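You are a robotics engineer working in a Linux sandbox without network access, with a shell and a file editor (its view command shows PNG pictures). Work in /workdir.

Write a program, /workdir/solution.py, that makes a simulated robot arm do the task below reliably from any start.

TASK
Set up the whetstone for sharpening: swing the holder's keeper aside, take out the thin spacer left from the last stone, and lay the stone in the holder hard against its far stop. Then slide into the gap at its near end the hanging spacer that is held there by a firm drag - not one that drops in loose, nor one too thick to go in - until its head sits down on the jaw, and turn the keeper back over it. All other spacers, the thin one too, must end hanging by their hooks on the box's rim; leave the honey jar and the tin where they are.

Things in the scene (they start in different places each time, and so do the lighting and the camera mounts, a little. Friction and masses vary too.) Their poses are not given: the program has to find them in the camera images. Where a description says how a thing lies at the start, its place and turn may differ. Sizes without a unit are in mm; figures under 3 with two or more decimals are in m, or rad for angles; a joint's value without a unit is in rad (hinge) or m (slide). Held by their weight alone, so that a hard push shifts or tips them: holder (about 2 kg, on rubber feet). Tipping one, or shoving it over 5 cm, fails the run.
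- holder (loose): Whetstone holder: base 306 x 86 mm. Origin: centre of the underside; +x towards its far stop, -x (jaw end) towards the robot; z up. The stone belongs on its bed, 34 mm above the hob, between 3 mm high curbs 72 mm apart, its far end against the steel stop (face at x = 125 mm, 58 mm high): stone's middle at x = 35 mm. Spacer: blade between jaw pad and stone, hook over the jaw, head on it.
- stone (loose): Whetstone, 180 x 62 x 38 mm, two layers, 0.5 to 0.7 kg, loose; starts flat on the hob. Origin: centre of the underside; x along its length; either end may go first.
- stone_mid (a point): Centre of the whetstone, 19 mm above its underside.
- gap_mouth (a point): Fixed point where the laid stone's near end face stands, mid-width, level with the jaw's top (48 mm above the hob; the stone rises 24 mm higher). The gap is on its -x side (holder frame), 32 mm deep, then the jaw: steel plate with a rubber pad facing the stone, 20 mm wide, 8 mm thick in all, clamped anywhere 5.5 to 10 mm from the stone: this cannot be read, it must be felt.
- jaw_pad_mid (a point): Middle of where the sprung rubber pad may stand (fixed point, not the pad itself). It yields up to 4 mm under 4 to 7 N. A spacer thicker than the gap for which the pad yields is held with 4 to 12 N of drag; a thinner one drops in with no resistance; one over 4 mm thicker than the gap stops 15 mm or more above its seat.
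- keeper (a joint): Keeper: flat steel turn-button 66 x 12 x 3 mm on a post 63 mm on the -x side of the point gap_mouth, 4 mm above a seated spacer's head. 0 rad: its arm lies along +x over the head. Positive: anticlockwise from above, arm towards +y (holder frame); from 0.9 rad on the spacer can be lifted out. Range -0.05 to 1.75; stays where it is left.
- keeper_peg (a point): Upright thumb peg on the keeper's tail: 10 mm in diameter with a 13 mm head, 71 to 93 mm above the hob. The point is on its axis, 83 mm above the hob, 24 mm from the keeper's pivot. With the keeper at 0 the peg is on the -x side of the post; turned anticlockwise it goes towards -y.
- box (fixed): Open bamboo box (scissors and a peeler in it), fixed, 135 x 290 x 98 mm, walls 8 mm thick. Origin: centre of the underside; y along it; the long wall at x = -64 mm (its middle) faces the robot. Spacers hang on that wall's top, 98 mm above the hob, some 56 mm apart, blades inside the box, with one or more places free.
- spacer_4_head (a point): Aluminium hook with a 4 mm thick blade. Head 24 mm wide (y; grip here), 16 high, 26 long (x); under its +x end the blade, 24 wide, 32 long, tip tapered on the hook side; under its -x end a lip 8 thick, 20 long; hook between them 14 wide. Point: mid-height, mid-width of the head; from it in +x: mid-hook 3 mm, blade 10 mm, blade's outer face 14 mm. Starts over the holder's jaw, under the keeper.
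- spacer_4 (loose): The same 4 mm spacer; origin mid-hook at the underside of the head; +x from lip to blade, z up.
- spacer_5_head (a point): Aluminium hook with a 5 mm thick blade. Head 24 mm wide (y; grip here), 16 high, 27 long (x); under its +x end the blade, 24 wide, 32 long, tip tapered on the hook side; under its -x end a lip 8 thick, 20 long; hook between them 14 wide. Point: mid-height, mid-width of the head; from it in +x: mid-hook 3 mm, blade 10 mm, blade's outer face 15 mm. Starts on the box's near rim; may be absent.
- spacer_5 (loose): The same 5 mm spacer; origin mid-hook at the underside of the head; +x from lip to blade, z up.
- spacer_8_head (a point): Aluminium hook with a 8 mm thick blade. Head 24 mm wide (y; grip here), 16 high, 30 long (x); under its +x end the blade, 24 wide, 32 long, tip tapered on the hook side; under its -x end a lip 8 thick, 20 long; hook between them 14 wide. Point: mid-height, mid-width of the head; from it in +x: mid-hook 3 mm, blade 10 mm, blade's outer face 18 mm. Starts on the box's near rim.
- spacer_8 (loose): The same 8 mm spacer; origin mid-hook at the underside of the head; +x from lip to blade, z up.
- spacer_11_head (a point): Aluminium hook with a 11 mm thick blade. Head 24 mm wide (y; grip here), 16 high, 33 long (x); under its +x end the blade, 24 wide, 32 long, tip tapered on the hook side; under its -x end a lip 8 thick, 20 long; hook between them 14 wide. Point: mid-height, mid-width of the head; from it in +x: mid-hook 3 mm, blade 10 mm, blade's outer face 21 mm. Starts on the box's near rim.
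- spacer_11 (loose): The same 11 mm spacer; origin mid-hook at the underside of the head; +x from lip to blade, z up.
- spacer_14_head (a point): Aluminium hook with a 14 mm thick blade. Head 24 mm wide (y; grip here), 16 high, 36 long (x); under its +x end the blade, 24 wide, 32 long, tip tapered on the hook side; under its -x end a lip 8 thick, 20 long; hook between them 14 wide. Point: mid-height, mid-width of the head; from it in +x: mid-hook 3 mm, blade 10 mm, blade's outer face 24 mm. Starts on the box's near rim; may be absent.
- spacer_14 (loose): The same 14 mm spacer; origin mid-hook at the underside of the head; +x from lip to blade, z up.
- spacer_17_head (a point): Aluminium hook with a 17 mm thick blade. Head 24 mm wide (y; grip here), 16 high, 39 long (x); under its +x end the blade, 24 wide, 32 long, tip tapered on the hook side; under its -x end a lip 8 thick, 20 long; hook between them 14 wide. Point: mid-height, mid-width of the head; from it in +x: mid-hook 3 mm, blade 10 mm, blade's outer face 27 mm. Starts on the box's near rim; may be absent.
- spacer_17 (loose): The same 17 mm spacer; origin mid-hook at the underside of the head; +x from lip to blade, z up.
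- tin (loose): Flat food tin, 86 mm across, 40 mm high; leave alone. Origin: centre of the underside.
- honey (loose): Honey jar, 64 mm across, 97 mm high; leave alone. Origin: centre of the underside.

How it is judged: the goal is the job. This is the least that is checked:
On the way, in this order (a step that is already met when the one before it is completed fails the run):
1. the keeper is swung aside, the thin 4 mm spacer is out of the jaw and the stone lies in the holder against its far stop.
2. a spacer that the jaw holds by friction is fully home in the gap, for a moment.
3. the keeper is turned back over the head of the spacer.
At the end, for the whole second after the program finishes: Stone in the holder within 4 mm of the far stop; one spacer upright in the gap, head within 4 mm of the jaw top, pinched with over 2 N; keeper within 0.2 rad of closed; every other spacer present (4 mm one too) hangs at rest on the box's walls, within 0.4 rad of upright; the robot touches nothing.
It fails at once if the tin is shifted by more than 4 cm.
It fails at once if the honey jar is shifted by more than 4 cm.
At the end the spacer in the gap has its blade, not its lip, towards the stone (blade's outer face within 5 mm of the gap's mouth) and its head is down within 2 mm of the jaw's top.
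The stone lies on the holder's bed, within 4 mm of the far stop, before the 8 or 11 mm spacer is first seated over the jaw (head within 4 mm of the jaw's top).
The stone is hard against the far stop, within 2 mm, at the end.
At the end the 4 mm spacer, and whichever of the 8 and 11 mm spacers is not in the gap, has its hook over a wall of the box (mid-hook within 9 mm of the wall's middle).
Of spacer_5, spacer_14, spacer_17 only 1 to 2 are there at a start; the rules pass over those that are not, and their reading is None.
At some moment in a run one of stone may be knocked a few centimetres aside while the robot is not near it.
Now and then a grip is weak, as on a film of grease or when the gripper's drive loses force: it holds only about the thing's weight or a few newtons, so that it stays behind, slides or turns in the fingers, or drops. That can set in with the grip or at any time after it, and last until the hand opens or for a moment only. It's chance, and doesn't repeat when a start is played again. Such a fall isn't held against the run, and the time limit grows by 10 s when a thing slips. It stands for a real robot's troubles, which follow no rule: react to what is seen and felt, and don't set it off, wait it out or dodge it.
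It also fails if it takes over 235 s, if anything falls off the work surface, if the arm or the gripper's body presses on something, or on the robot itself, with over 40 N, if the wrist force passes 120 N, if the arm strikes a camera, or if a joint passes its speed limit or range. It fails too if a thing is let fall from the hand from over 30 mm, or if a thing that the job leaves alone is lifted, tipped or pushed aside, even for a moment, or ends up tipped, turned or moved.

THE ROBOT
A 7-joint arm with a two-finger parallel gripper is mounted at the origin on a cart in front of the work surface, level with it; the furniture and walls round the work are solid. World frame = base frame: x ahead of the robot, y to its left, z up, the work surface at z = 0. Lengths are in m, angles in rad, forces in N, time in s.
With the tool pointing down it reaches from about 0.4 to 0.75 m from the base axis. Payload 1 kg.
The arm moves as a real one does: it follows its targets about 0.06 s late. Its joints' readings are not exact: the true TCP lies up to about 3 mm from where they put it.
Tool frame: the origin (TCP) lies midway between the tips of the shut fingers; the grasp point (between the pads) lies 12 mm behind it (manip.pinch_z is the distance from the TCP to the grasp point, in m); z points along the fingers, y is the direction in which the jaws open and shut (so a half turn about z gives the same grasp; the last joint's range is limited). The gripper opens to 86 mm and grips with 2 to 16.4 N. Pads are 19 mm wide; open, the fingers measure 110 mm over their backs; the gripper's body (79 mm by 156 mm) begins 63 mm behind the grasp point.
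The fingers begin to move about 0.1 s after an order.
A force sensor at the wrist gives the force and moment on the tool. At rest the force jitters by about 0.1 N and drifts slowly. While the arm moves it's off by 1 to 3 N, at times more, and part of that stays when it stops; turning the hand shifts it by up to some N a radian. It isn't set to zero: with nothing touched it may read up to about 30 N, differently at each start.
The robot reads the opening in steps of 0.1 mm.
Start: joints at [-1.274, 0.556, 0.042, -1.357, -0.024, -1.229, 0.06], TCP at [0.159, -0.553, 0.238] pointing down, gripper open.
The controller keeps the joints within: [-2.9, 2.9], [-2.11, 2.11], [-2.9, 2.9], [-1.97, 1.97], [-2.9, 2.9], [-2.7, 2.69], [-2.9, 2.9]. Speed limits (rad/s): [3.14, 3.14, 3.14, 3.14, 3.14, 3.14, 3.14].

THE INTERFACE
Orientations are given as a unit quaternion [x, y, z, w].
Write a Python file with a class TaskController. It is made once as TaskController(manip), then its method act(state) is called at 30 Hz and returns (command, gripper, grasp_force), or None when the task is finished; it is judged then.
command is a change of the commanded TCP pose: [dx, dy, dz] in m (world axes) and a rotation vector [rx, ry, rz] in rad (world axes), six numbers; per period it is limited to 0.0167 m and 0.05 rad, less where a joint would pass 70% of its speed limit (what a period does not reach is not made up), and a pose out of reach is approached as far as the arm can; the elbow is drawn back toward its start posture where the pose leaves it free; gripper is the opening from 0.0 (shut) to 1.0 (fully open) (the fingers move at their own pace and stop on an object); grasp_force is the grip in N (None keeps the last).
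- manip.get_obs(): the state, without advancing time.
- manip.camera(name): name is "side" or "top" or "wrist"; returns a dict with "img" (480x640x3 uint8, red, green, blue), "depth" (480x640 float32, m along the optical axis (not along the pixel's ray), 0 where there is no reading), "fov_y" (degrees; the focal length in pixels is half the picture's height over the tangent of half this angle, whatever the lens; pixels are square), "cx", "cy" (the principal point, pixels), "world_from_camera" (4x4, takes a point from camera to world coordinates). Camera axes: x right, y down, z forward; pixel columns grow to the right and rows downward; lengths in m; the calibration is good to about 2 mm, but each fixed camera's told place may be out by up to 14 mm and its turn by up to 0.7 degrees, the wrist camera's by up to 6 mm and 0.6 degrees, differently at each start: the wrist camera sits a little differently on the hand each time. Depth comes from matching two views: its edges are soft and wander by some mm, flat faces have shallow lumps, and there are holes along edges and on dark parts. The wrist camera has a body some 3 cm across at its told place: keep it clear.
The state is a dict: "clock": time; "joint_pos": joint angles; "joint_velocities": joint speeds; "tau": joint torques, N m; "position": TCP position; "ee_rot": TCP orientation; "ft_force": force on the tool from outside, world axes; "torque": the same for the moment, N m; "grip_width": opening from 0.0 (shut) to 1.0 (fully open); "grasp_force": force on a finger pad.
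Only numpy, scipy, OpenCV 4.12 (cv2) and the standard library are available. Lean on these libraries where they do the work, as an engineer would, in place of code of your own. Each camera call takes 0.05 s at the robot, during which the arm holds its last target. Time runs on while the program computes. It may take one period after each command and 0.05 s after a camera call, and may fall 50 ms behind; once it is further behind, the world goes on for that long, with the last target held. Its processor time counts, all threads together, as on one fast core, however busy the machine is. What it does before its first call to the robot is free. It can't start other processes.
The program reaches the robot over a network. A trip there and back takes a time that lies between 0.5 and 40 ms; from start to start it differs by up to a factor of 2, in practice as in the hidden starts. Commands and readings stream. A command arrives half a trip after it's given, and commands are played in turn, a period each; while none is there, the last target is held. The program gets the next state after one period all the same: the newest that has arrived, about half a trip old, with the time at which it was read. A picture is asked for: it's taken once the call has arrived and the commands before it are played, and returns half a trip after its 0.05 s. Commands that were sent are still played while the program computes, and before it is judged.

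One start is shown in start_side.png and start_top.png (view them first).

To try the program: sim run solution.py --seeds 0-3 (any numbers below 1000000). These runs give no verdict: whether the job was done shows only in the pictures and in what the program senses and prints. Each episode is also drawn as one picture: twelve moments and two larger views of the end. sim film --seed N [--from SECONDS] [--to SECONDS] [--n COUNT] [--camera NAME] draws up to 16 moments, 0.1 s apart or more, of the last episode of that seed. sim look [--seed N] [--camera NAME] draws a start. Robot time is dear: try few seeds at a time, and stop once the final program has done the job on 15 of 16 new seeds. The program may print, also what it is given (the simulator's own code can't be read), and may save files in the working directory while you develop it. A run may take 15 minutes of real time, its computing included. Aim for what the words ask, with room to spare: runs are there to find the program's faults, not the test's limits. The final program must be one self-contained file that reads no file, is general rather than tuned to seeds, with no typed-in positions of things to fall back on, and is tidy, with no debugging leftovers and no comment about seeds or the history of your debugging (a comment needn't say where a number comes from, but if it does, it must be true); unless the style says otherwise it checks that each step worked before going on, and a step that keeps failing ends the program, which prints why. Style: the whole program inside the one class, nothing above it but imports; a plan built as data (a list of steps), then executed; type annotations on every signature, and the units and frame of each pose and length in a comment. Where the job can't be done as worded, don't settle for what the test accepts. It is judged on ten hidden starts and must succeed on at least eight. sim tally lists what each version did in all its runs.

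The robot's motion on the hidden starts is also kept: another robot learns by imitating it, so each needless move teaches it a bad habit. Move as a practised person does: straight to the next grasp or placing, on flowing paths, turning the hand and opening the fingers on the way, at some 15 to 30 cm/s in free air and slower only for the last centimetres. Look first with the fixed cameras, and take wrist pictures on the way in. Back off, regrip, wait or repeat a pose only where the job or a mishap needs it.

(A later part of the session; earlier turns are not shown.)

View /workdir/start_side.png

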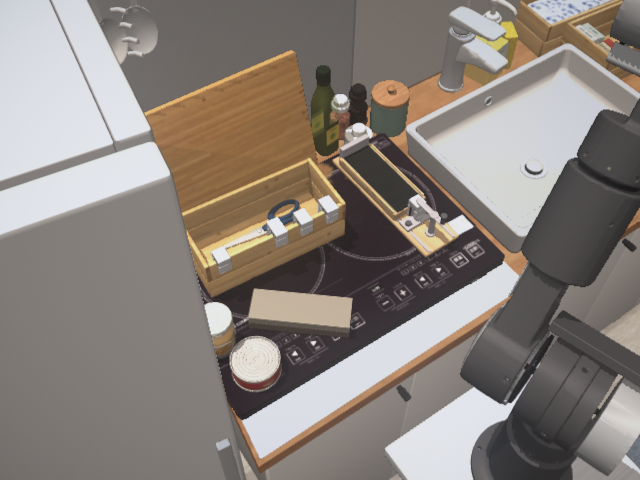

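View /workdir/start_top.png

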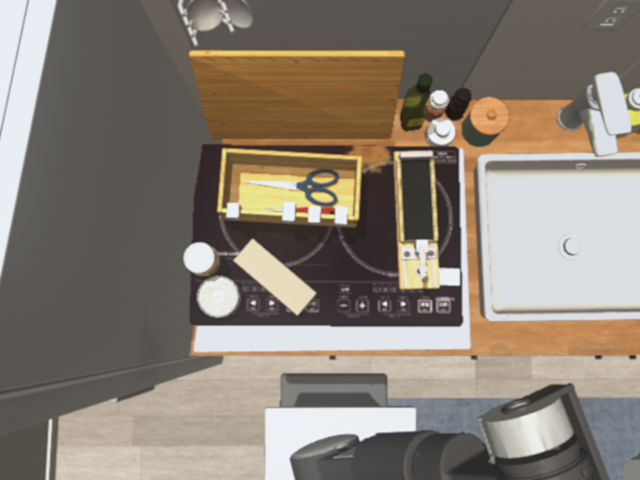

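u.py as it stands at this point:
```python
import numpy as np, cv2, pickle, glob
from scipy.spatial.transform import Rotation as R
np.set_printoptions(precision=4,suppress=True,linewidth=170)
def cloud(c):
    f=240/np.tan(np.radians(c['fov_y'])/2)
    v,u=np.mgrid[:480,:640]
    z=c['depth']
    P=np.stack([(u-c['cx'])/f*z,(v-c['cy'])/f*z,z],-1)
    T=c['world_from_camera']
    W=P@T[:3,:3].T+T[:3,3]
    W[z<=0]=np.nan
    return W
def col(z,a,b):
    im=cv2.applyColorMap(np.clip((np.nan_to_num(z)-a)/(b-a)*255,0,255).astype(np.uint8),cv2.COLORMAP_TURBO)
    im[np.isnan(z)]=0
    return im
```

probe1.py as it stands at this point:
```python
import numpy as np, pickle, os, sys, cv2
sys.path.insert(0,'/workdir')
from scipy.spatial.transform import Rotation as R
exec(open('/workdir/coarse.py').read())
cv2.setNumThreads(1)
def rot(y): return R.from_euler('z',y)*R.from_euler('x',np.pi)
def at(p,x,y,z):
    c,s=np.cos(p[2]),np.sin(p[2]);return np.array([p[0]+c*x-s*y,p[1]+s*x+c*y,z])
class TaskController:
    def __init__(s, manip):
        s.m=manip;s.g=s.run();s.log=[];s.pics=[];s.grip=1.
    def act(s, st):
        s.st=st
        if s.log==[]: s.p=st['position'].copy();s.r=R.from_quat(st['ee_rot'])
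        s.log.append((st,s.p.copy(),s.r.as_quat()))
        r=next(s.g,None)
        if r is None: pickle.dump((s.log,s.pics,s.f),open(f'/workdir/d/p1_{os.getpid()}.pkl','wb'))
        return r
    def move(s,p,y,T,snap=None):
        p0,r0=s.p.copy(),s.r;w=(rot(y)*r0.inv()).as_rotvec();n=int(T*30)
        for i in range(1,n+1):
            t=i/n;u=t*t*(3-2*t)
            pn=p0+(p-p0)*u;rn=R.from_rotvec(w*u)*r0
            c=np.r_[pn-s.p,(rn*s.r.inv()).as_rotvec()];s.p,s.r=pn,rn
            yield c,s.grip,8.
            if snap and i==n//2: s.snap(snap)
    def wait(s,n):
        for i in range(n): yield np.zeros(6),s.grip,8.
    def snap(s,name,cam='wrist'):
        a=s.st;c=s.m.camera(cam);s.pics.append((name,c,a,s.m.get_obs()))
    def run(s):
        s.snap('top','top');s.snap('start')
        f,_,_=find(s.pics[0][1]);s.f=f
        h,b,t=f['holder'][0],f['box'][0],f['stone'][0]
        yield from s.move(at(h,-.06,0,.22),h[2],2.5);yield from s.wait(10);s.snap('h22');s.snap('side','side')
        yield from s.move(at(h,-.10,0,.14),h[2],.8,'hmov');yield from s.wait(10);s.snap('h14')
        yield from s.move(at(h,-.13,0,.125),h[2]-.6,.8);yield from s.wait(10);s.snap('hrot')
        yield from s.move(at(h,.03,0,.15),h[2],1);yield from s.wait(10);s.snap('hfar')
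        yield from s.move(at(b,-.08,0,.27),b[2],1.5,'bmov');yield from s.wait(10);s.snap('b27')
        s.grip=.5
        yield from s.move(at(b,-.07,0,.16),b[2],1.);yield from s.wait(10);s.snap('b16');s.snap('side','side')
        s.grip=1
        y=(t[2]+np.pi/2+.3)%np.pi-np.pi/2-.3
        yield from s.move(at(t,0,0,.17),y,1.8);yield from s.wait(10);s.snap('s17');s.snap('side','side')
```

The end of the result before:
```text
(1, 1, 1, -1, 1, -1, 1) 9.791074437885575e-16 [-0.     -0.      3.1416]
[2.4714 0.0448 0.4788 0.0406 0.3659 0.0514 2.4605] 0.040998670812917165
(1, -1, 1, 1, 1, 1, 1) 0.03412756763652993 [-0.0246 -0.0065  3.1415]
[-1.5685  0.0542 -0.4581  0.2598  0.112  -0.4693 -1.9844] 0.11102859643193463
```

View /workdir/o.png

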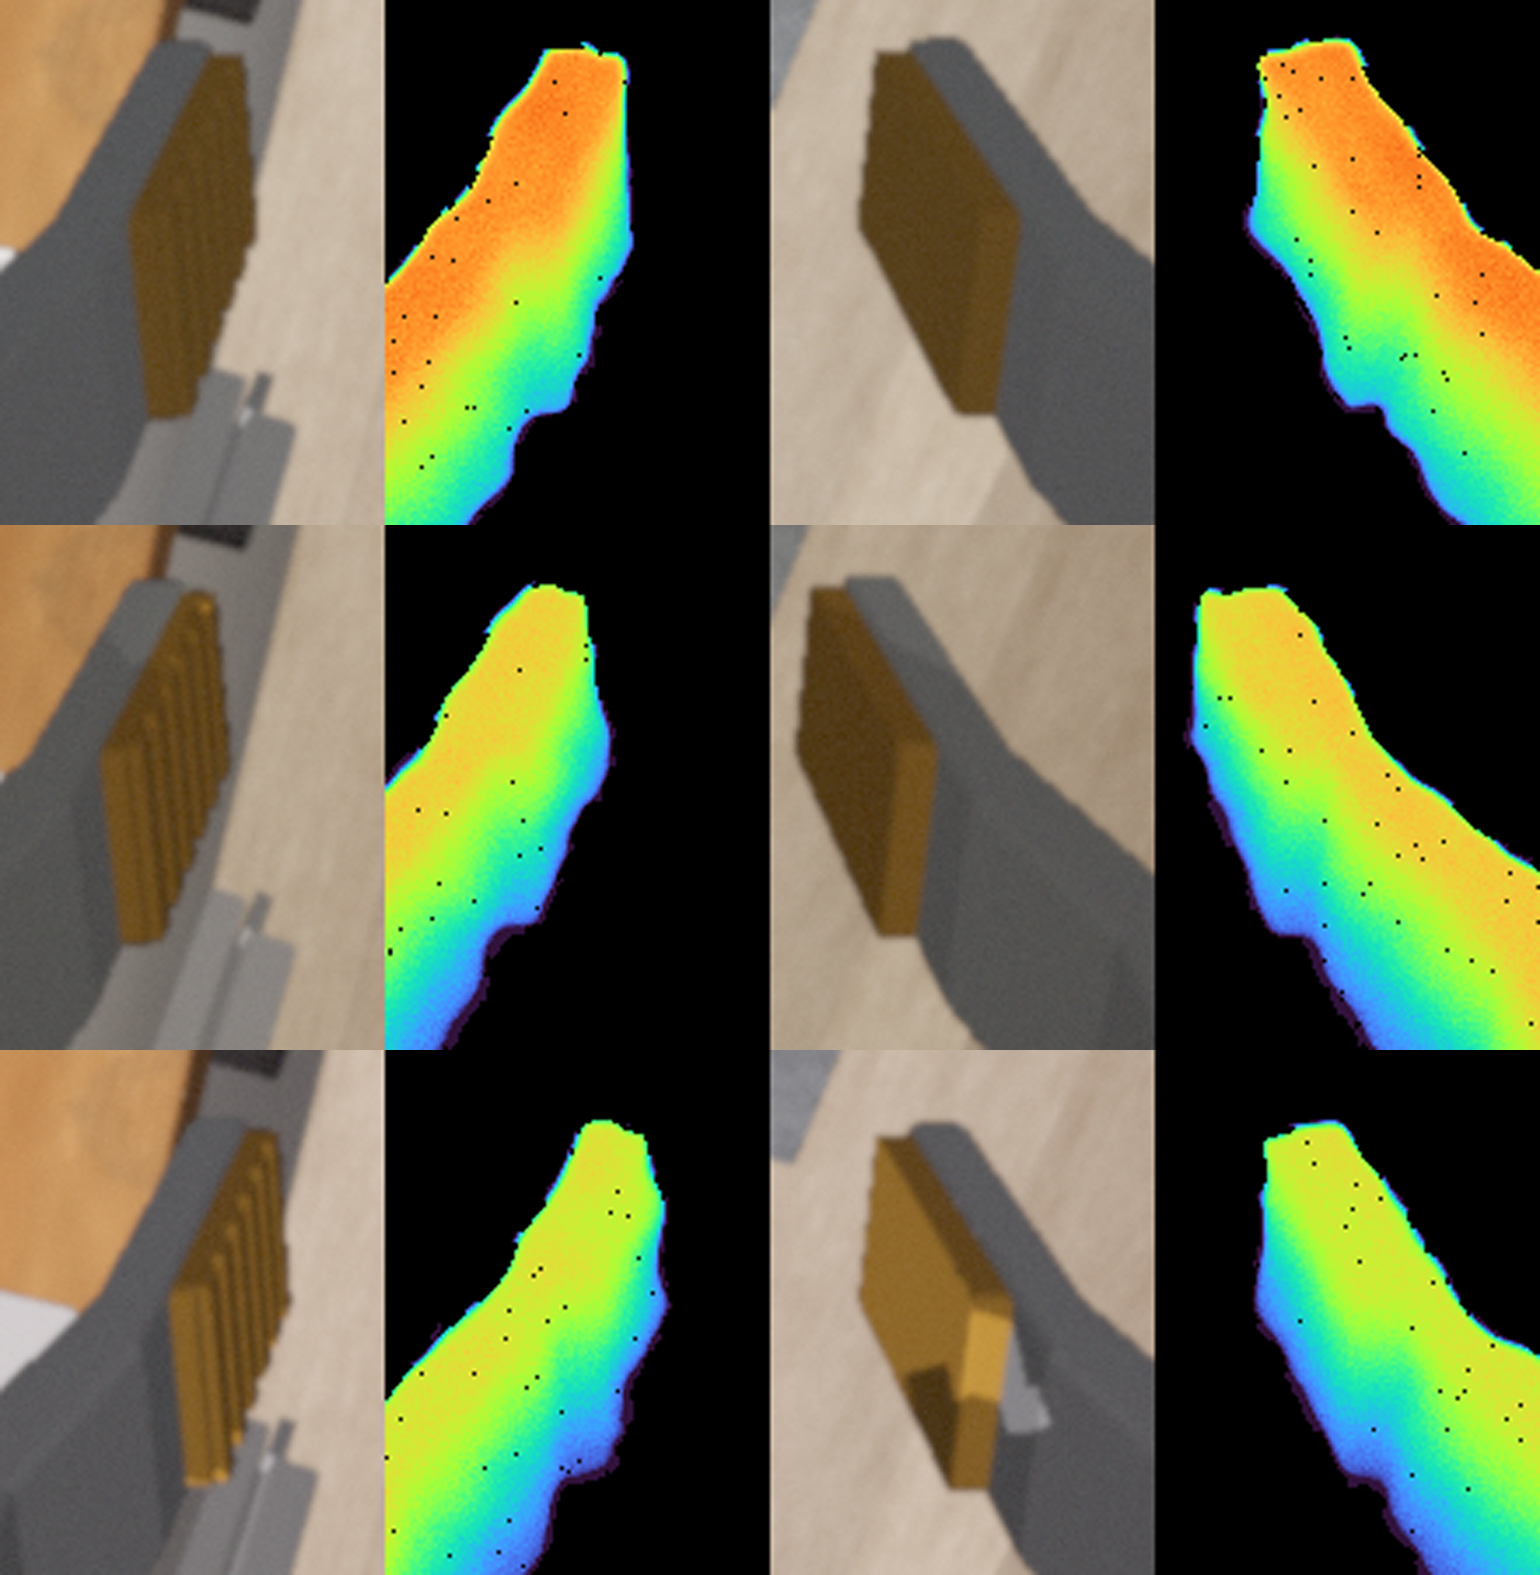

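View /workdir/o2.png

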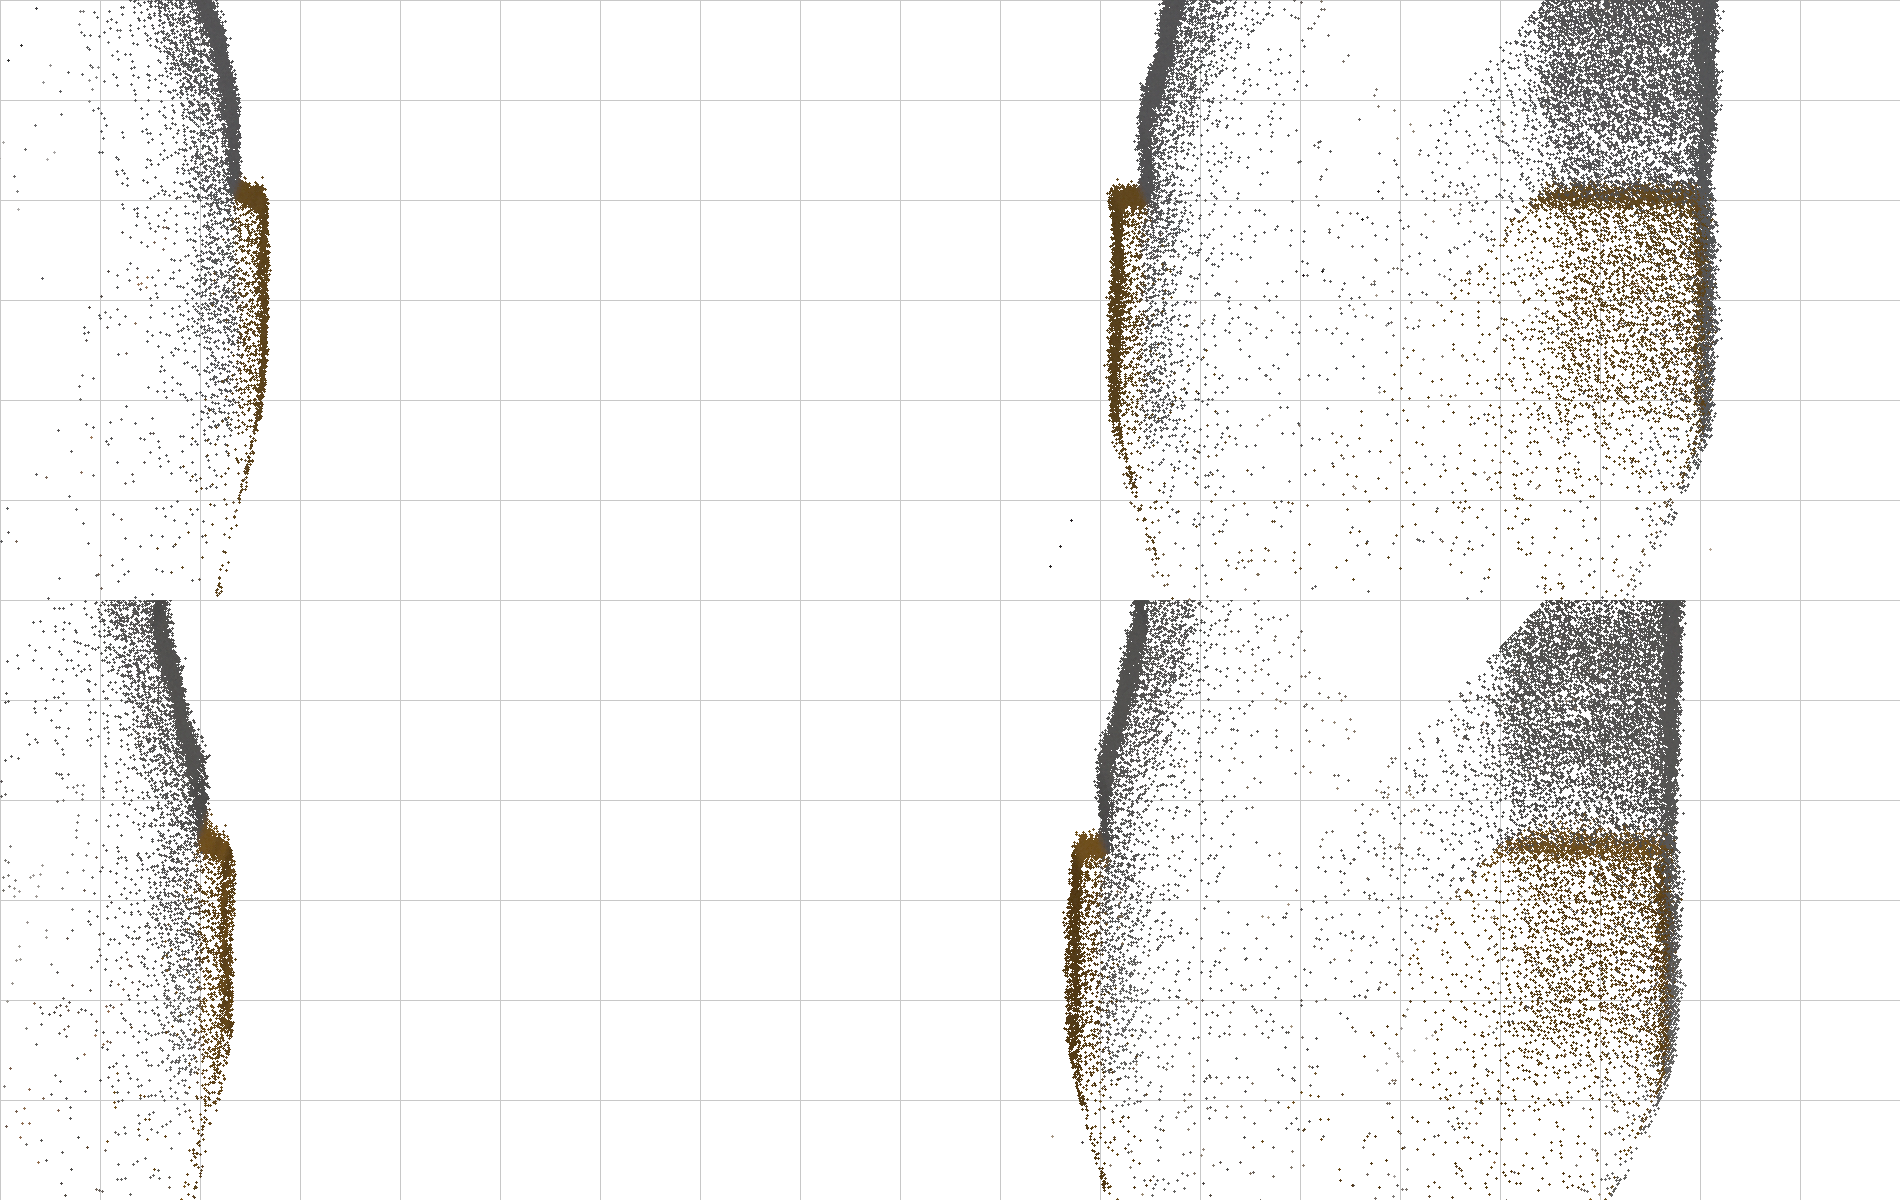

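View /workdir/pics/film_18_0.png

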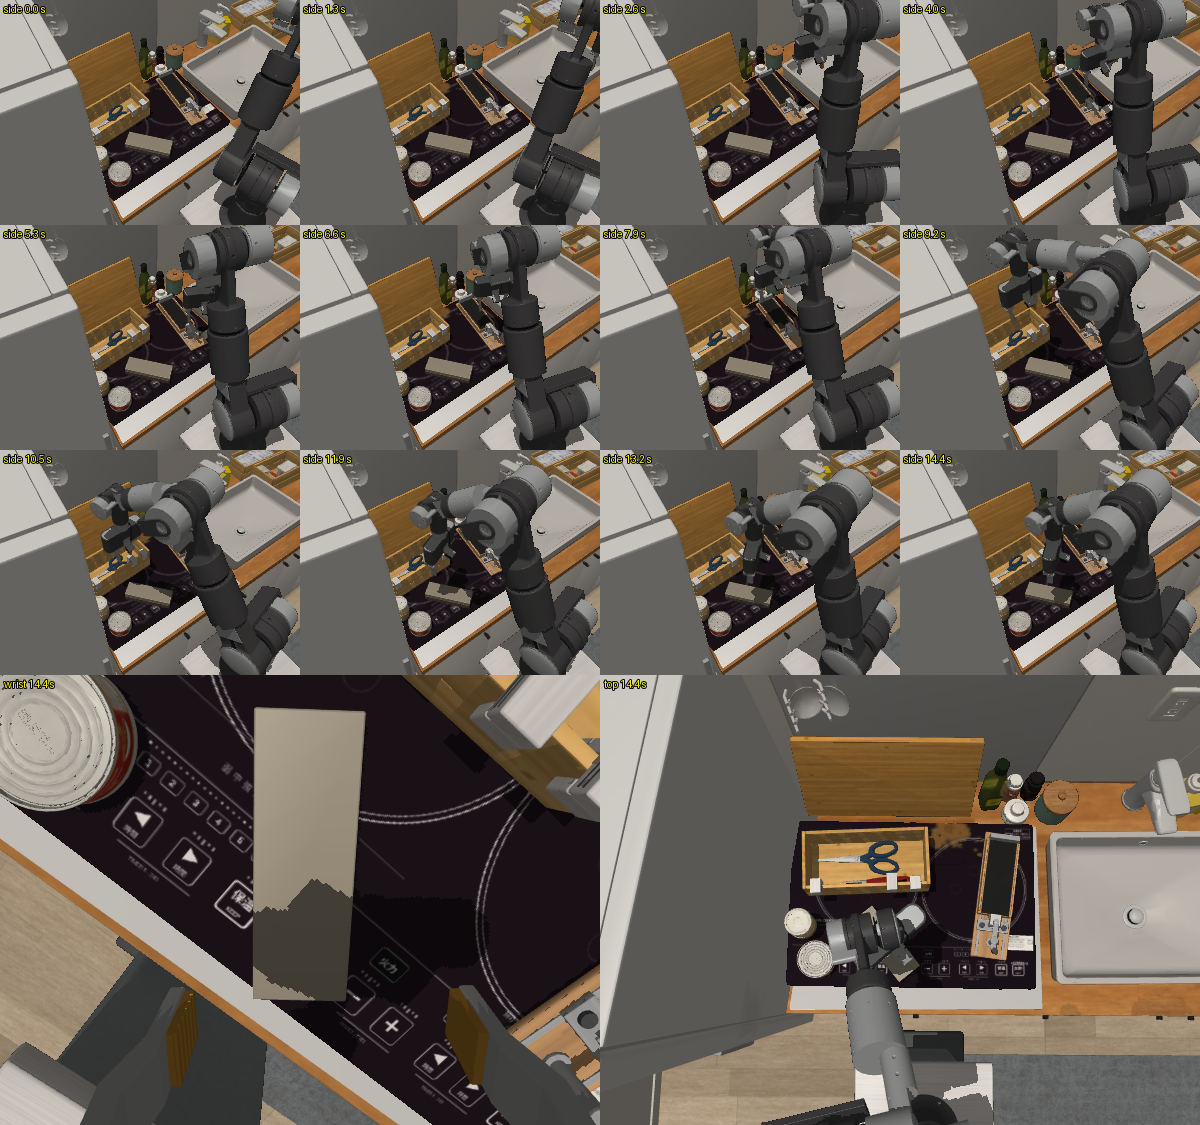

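```bash
cd /workdir; cat > v3.py <<'E'
from u import *
from scipy.optimize import least_squares
import itertools
Q=[];P=[];O=[]
for f in glob.glob('d/p1_*'):
    for st,_,_ in pickle.load(open(f,'rb'))[0][::4]: Q.append(st['joint_pos']);P.append(st['position']);O.append(st['ee_rot'])
Q,P,O=map(np.array,(Q,P,O))
sg=(1, 1, 1, -1, 1, -1, 1);r=R.identity(len(Q));Rs=[np.tile(np.eye(3),(len(Q),1,1))]
for i,a in enumerate('zyzyzyz'): r=r*R.from_euler(a,(sg[i]*Q[:,i])[:,None]);Rs.append(r.as_matrix())
A=np.concatenate([Rs[0][:,:,2:],Rs[1][:,:,:2],Rs[2][:,:,[0,2]],Rs[3][:,:,:2],Rs[4][:,:,[0,2]],Rs[5][:,:,:2],Rs[6][:,:,[0,2]],Rs[7][:,:,:2]],2).reshape(-1,15)
k=np.linalg.lstsq(A,P.ravel(),rcond=None)[0];print(k,abs(A@k-P.ravel()).max())
D=[]
ang=np.arange(24)*np.pi/12;N=np.c_[np.cos(ang),np.sin(ang)]
for f in sorted(glob.glob('d/p0_*')):
    d=pickle.load(open(f,'rb'));c=d['wrist'];st=d['st']
    T=np.eye(4);T[:3,:3]=R.from_quat(st['ee_rot']).as_matrix();T[:3,3]=st['position']
    T=np.linalg.inv(T)@c['world_from_camera']
    im=c['img'].astype(np.float32);near=cv2.dilate(((c['depth']>0)&(c['depth']<.2)).astype(np.uint8),np.ones((7,7)))
    m=((im[...,2]<.62*im[...,0])&(near>0)).astype(np.uint8);m=cv2.morphologyEx(m,cv2.MORPH_OPEN,np.ones((5,5)))
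    n,l,s,ce=cv2.connectedComponentsWithStats(m);ids=1+np.argsort(-s[1:,4])[:2];ids=ids[np.argsort(ce[ids,0])]
    S=[(np.argwhere(l==i)[:,::-1]@N.T).max(0)+.5 for i in ids]
    D.append((T,c,np.array(S)));print(s[ids,4],end=' ')
def res(dim,x,T,c,S):
    f=240/np.tan(np.radians(c['fov_y'])/2);o=[]
    for sgn,s in zip((-1,1),S):
        B=np.array(list(itertools.product((-dim[0],dim[0]),(sgn*dim[1],sgn*dim[2]),(dim[3],dim[4]))))
        p=(B-T[:3,3]-x[:3])@(R.from_rotvec([0,0,x[3]]).as_matrix()@T[:3,:3])
        o.append(((p[:,:2]/p[:,2:]*f+[c['cx'],c['cy']])@N.T).max(0)-s)
    return np.ravel(o)
def allres(v): return np.concatenate([res(v[:5],v[5+4*i:9+4*i],*d) for i,d in enumerate(D)]+[v[5:].reshape(-1,4)[:,2]*30,[(v[1]-.043)*0]])
r=least_squares(allres,np.r_[.0095,.043,.046,-.024,0,np.zeros(64)],loss='soft_l1',x_scale=.001)
print(r.x[:5]*1000,np.std(r.fun));X=r.x[5:].reshape(-1,4);print(X*1000,X.mean(0)*1000)
for x,(T,c,S) in zip(X,D):
    T=T.copy();T[:3,3]+=x[:3];T[:3,:3]=R.from_rotvec([0,0,x[3]]).as_matrix()@T[:3,:3]
    W=cloud(dict(c,world_from_camera=T))*1000;am=(c['img'][...,2]<.62*c['img'][...,0])&(c['depth']<.2)
    m=am&(abs(W[...,0])<5)&(W[...,2]>-20)&(W[...,2]<-6)
    m2=~am&(W[...,0]>7)&(W[...,2]>-45)&(W[...,2]<-8)&(c['depth']<.2)
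    m3=am&(abs(W[...,0])<6)&(abs(W[...,1])>44)
    print(np.median(W[m&(W[...,1]>0)][:,1]).round(2),np.median(W[m&(W[...,1]<0)][:,1]).round(2),np.median(W[m2][:,0]).round(2),np.median(W[m3][:,2]).round(2))
E
python3 v3.py
```

```text
[ 0.2822  0.      0.0943 -0.      0.4531  0.     -0.0725 -0.      0.3519  0.     -0.0459 -0.      0.3092 -0.      0.    ] 8.326672684688674e-16
[2432 2915] [2354 2527] [2242 2730] [2574 3000] [2306 2991] [2312 2807] [2769 2716] [2319 2732] [2592 2662] [2295 2910] [2506 3130] [2260 2732] [2204 2504] [2508 2758] [2553 2759] [2306 2822] [   0.2836    1.4067    1.5031 -140.9467 -140.1224] 0.4521925816486196
[[-81.3329   6.8788   0.0387   3.2942]
 [-81.2058   7.016   -0.1274   6.4662]
 [-81.1702   6.806   -0.0651  -4.272 ]
 [-81.3828   6.8832   0.0876   1.372 ]
 [-81.3173   6.7443   0.0554  -5.7641]
 [-81.229    6.8002   0.0005  -0.2747]
 [-81.3507   7.032    0.1011   1.865 ]
 [-81.1683   6.8311  -0.0361  -4.3553]
 [-81.2488   7.0262   0.0023   7.2067]
 [-81.2154   6.8392   0.0156  10.0931]
 [-81.3223   6.7986   0.1172   5.4696]
 [-81.4577   6.8158  -0.1153  -4.3467]
 [-81.3604   6.8846  -0.1836   6.4683]
 [-81.323    6.9262   0.0243   4.8586]
 [-81.2679   6.9156   0.0248  -6.7547]
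 [-81.3184   6.7749   0.0175  -0.3713]] [-81.2919   6.8733  -0.0027   1.3097]
nan nan nan nan
nan nan nan nan
nan nan nan nan
nan nan nan nan
nan nan nan nan
nan nan nan nan
nan nan nan nan
nan nan nan nan
nan nan nan nan
nan nan nan nan
nan nan nan nan
nan nan nan nan
nan nan nan nan
nan nan nan nan
nan nan nan nan
nan nan nan nan
numpy/_core/fromnumeric.py:3860: RuntimeWarning: Mean of empty slice.
  return _methods._mean(a, axis=axis, dtype=dtype,
numpy/_core/_methods.py:144: RuntimeWarning: invalid value encountered in scalar divide
  ret = ret.dtype.type(ret / rcount)
```

```bash
cd /workdir; sed -i 's/\[(v\[1\]-.043)\*0\]/[(v[1]-.043)*1e6]/' v3.py; python3 v3.py
python3 - <<'E'
s=open('probe1.py').read()
s=s[:s.index("        yield from s.move(at(h,-.06")]+'''
        yield from s.move(at(h,-.10,0,.2),h[2],2.2);s.snap('a')
        yield from s.move(np.array([.36,-.16,.125]),-.6,1);yield from s.wait(12);s.snap('a')
        yield from s.move(np.array([.45,-.05,.2]),0,1.2);s.snap('a')
        yield from s.move(np.array([.385,.04,.15]),1.5,1.5);yield from s.wait(6);s.snap('a')
        yield from s.move(np.array([.385,.04,.05]),1.5,1);yield from s.wait(12);s.snap('a');s.snap('side','side')
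        yield from s.move(np.array([.385,.04,.15]),1.5,.8)
        yield from s.move(np.array([.55,-.15,.15]),0,1.5);yield from s.wait(12);s.snap('a')
'''
open('probe2.py','w').write(s.replace('p1_','p2_'))
E
sim run probe2.py --seeds 2; python3 - <<'E'
from u import *
log,pics,fd=pickle.load(open(glob.glob('d/p2_*')[0],'rb'))
for st,p,q in log[60::5]: print(round(st['clock'],2),p,((st['position']-p)*1000).round(1),(R.from_quat(st['ee_rot'])*R.from_quat(q).inv()).as_rotvec().round(3),st['joint_pos'].round(2))
E
```

```text
[ 0.2822  0.      0.0943 -0.      0.4531  0.     -0.0725 -0.      0.3519  0.     -0.0459 -0.      0.3092 -0.      0.    ] 8.326672684688674e-16
[2432 2915] [2354 2527] [2242 2730] [2574 3000] [2306 2991] [2312 2807] [2769 2716] [2319 2732] [2592 2662] [2295 2910] [2506 3130] [2260 2732] [2204 2504] [2508 2758] [2553 2759] [2306 2822] [  8.6702  43.      45.9462 -27.3932  -2.1957] 0.4523188785105705
[[-0.3774  1.3548  1.4381  3.2942]
 [ 3.4739  5.6481 -3.6778  6.4662]
 [ 4.6528 -0.922  -2.2911 -4.272 ]
 [-2.1616  1.8522  2.8385  1.372 ]
 [-0.1296 -2.3604  1.6872 -5.7641]
 [ 2.5606 -0.2622  0.1408 -0.2747]
 [-1.169   6.86    3.1155  1.865 ]
 [ 4.3721 -0.035  -1.1836 -4.3553]
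 [ 2.2262  5.9418  0.1738  7.2067]
 [ 3.2417  0.2244  0.8946 10.0931]
 [-0.1587 -0.1787  3.7046  5.4696]
 [-4.2969 -0.6206 -3.4526 -4.3468]
 [-1.0522  1.637  -5.4223  6.4683]
 [ 0.0982  3.1917  0.519   4.8586]
 [ 1.2608  2.6692  0.6602 -6.7547]
 [-0.1763 -1.2854  0.7885 -0.3713]] [ 0.7728  1.4822 -0.0042  1.3097]
42.55 -42.6 10.04 -28.87
42.68 -42.12 10.27 -29.15
42.68 -42.48 9.64 -28.02
42.63 -42.54 9.85 -28.48
42.75 -42.8 9.38 -27.93
42.37 -42.83 10.14 -29.01
42.87 -43.12 9.37 -27.59
42.42 -42.88 10.01 -28.59
42.2 -42.57 9.99 -28.86
42.23 -42.64 10.04 -28.63
42.72 -42.54 9.83 -28.38
43.13 -43.0 9.54 -28.17
42.3 -42.61 9.62 -28.29
42.27 -42.75 9.99 -28.71
42.66 -42.25 9.94 -28.57
42.06 -42.46 10.0 -28.93
seed 2: ran (13.39 s, 0.81 s of it while the program computed)
  peaks (forces smoothed over 0.04 s; joint_speed as a share of its limit): {'wrist_N': 1.33, 'joint_speed': 0.46}
seed 2 drawn, picture: /workdir/pics/film_19_2.png
1 run
2.88 [ 0.4085 -0.173   0.2008] [ -7.2 -11.1   8.2] [-0.007 -0.015 -0.028] [-0.54  0.28  0.21 -1.89 -0.07 -0.96 -0.14]
3.04 [ 0.4143 -0.1643  0.2   ] [-3.9 -5.1  4.9] [-0.004 -0.01  -0.008] [-0.5   0.29  0.21 -1.88 -0.07 -0.96 -0.15]
3.29 [ 0.4119 -0.1638  0.1964] [ 1.9 -4.5  6.4] [-0.006 -0.009  0.023] [-0.48  0.3   0.2  -1.88 -0.07 -0.96 -0.15]
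3.46 [ 0.4027 -0.1631  0.1838] [ 8.2 -5.7 11.9] [-0.008 -0.015  0.044] [-0.45  0.31  0.15 -1.89 -0.06 -0.93 -0.11]
3.62 [ 0.39   -0.1622  0.1662] [ 9.1 -5.7 13.3] [-0.008 -0.014  0.057] [-0.4   0.33  0.08 -1.92 -0.04 -0.88 -0.04]
3.79 [ 0.3766 -0.1612  0.1479] [ 9.  -5.6 13. ] [-0.008 -0.013  0.057] [-0.3   0.36 -0.06 -1.95  0.03 -0.82  0.01]
3.96 [ 0.3657 -0.1604  0.1328] [ 7.7 -4.9 10.6] [-0.009 -0.011  0.045] [-0.18  0.42 -0.23 -1.95  0.13 -0.77  0.02]
4.12 [ 0.3602 -0.16    0.1252] [ 4.9 -4.3  6. ] [-0.009 -0.009  0.019] [-0.1   0.47 -0.34 -1.96  0.22 -0.74  0.01]
4.29 [ 0.36  -0.16   0.125] [ 2.5 -4.1  3.4] [-0.008 -0.008  0.003] [-0.09  0.48 -0.37 -1.96  0.24 -0.73  0.  ]
4.46 [ 0.36  -0.16   0.125] [ 1.2 -3.5  2.9] [-0.007 -0.006  0.002] [-0.08  0.48 -0.37 -1.96  0.24 -0.73  0.  ]
4.7 [ 0.3608 -0.159   0.1257] [-0.7 -4.8  1.9] [-0.007 -0.005 -0.005] [-0.09  0.48 -0.37 -1.96  0.24 -0.73  0.  ]
4.87 [ 0.3689 -0.1491  0.1324] [ -9.8 -10.4  -3.7] [-0.005  0.003 -0.041] [-0.08  0.48 -0.37 -1.96  0.24 -0.74 -0.  ]
5.03 [ 0.3833 -0.1315  0.1444] [ -9.8 -13.4  -4.1] [-0.006 -0.003 -0.053] [-0.04  0.46 -0.35 -1.94  0.21 -0.78 -0.01]
5.2 [ 0.4013 -0.1096  0.1594] [ -9.1 -13.8  -4.1] [-0.005 -0.006 -0.056] [-0.    0.44 -0.32 -1.9   0.18 -0.82 -0.03]
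5.37 [ 0.4198 -0.087   0.1748] [ -8.6 -13.2  -3.7] [-0.004 -0.008 -0.054] [ 0.04  0.42 -0.29 -1.86  0.15 -0.87 -0.07]
5.53 [ 0.4359 -0.0672  0.1883] [ -7.1 -11.3  -2.6] [-0.003 -0.008 -0.045] [ 0.06  0.41 -0.25 -1.81  0.12 -0.92 -0.1 ]
5.7 [ 0.4469 -0.0538  0.1974] [-4.  -8.1 -0.3] [-0.002 -0.009 -0.027] [ 0.08  0.41 -0.22 -1.77  0.1  -0.96 -0.13]
5.95 [ 0.4499 -0.0499  0.1999] [-0.1 -3.7  3. ] [-0.002 -0.008 -0.002] [ 0.08  0.4  -0.2  -1.75  0.09 -0.98 -0.15]
6.12 [ 0.4468 -0.0456  0.1976] [ 4.1 -5.9  6.1] [-0.002 -0.012 -0.039] [ 0.08  0.4  -0.19 -1.75  0.09 -0.98 -0.18]
6.28 [ 0.4402 -0.0365  0.1925] [ 5.9 -6.8  7.4] [-0.001 -0.013 -0.071] [ 0.08  0.39 -0.17 -1.78  0.08 -0.96 -0.27]
6.45 [ 0.4312 -0.024   0.1855] [ 6.9 -8.   8.3] [ 0.001 -0.013 -0.094] [ 0.08  0.37 -0.13 -1.83  0.06 -0.94 -0.41]
6.62 [ 0.4207 -0.0095  0.1775] [ 7.4 -8.9  8.9] [ 0.004 -0.013 -0.106] [ 0.08  0.35 -0.09 -1.88  0.04 -0.9  -0.6 ]
6.78 [0.41   0.0054 0.1692] [  7.4 -11.2   9.1] [ 0.005 -0.012 -0.11 ] [ 0.1   0.34 -0.07 -1.93  0.03 -0.87 -0.8 ]
6.95 [0.4    0.0193 0.1615] [ 8.6 -7.9 11.7] [ 0.008 -0.018 -0.091] [ 0.18  0.34 -0.12 -1.95  0.06 -0.84 -1.04]
7.12 [0.3918 0.0306 0.1552] [ 7.7 -5.9 10.9] [ 0.011 -0.016 -0.069] [ 0.29  0.36 -0.22 -1.95  0.12 -0.82 -1.27]
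7.28 [0.3864 0.038  0.1511] [ 6.2 -3.3  9.4] [ 0.012 -0.014 -0.035] [ 0.37  0.39 -0.29 -1.96  0.17 -0.81 -1.45]
7.45 [0.385 0.04  0.15 ] [ 4.3 -0.4  7.7] [ 0.012 -0.013  0.006] [ 0.41  0.4  -0.33 -1.96  0.19 -0.8  -1.53]
7.62 [0.385 0.04  0.15 ] [ 2.3 -2.3  5.7] [ 0.011 -0.009  0.005] [ 0.42  0.4  -0.34 -1.96  0.2  -0.8  -1.54]
7.86 [0.385  0.04   0.1426] [ 1.3 -3.6  9.4] [ 0.01  -0.007  0.001] [ 0.42  0.41 -0.35 -1.96  0.21 -0.79 -1.55]
8.03 [0.385  0.04   0.1241] [ 0.7 -3.5 12.9] [ 0.01  -0.005  0.001] [ 0.46  0.46 -0.4  -1.96  0.27 -0.76 -1.61]
8.19 [0.385 0.04  0.1  ] [ 0.7 -3.1 14.3] [ 0.009 -0.004  0.002] [ 0.49  0.54 -0.47 -1.96  0.37 -0.72 -1.7 ]
8.36 [0.385  0.04   0.0759] [ 0.6 -2.9 13. ] [ 0.009 -0.002  0.002] [ 0.52  0.62 -0.52 -1.96  0.49 -0.68 -1.81]
8.53 [0.385  0.04   0.0574] [ 0.5 -2.8  9.2] [ 0.008 -0.001  0.003] [ 0.53  0.69 -0.55 -1.96  0.6  -0.65 -1.91]
8.69 [0.385 0.04  0.05 ] [ 0.2 -3.   3. ] [0.008 0.001 0.002] [ 0.53  0.73 -0.57 -1.96  0.66 -0.64 -1.97]
8.86 [0.385 0.04  0.05 ] [ 0.3 -3.8  2.1] [ 0.007 -0.002  0.001] [ 0.53  0.73 -0.57 -1.96  0.67 -0.64 -1.97]
9.03 [0.385 0.04  0.05 ] [-0.3 -3.8  1.9] [ 0.007 -0.     0.   ] [ 0.53  0.73 -0.57 -1.96  0.67 -0.64 -1.97]
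9.34 [0.385  0.04   0.0543] [-0.6 -4.5 -2.1] [ 0.006 -0.001 -0.001] [ 0.53  0.73 -0.57 -1.97  0.67 -0.64 -1.97]
9.51 [0.385  0.04   0.0759] [ -4.9  -4.5 -10.3] [ 0.008  0.006 -0.005] [ 0.55  0.71 -0.6  -1.96  0.65 -0.67 -1.95]
9.68 [0.385  0.04   0.1062] [ -3.4  -4.1 -12.1] [ 0.009  0.001 -0.004] [ 0.59  0.67 -0.65 -1.94  0.6  -0.74 -1.91]
9.84 [0.385  0.04   0.1344] [-3.2 -3.9 -9.5] [ 0.01  -0.    -0.003] [ 0.63  0.62 -0.7  -1.91  0.56 -0.81 -1.87]
10.01 [0.385  0.04   0.1495] [-2.8 -3.8 -1.9] [ 0.011 -0.002 -0.003] [ 0.66  0.59 -0.73 -1.88  0.53 -0.87 -1.84]
10.18 [0.3887 0.0358 0.15  ] [-4.8  0.7  3.2] [ 0.011 -0.002  0.026] [ 0.67  0.59 -0.74 -1.87  0.52 -0.88 -1.82]
10.34 [0.4022 0.0202 0.15  ] [-7.6  6.   4.9] [ 0.01  -0.007  0.068] [ 0.64  0.61 -0.75 -1.84  0.53 -0.9  -1.78]
10.51 [ 0.423  -0.0037  0.15  ] [-10.7   9.5   4.5] [ 0.009 -0.007  0.095] [ 0.58  0.65 -0.77 -1.79  0.57 -0.93 -1.69]
10.68 [ 0.4484 -0.033   0.15  ] [-12.4  11.5   4.1] [ 0.007 -0.008  0.111] [ 0.5   0.7  -0.78 -1.71  0.59 -0.97 -1.55]
10.84 [ 0.4757 -0.0645  0.15  ] [-13.   11.2   4.2] [ 0.003 -0.009  0.114] [ 0.4   0.75 -0.78 -1.63  0.61 -1.01 -1.37]
11.01 [ 0.5023 -0.095   0.15  ] [-12.9   7.2   5.5] [-0.004 -0.01   0.103] [ 0.31  0.8  -0.78 -1.53  0.62 -1.06 -1.16]
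11.18 [ 0.5252 -0.1215  0.15  ] [-11.1   4.9   5.2] [-0.006 -0.01   0.086] [ 0.23  0.85 -0.77 -1.44  0.62 -1.1  -0.96]
11.34 [ 0.542  -0.1408  0.15  ] [-7.4  2.   4.6] [-0.005 -0.011  0.055] [ 0.17  0.88 -0.75 -1.36  0.62 -1.13 -0.78]
11.51 [ 0.5498 -0.1497  0.15  ] [-3.3 -3.6  4.3] [-0.006 -0.011  0.016] [ 0.12  0.89 -0.72 -1.31  0.6  -1.14 -0.67]
11.68 [ 0.55 -0.15  0.15] [-2.1 -4.7 -0.2] [-0.003  0.001 -0.004] [ 0.11  0.88 -0.68 -1.31  0.56 -1.14 -0.62]
11.84 [ 0.55 -0.15  0.15] [ 1.3 -3.6  3. ] [-0.004 -0.009  0.001] [ 0.09  0.86 -0.64 -1.31  0.53 -1.13 -0.6 ]
```

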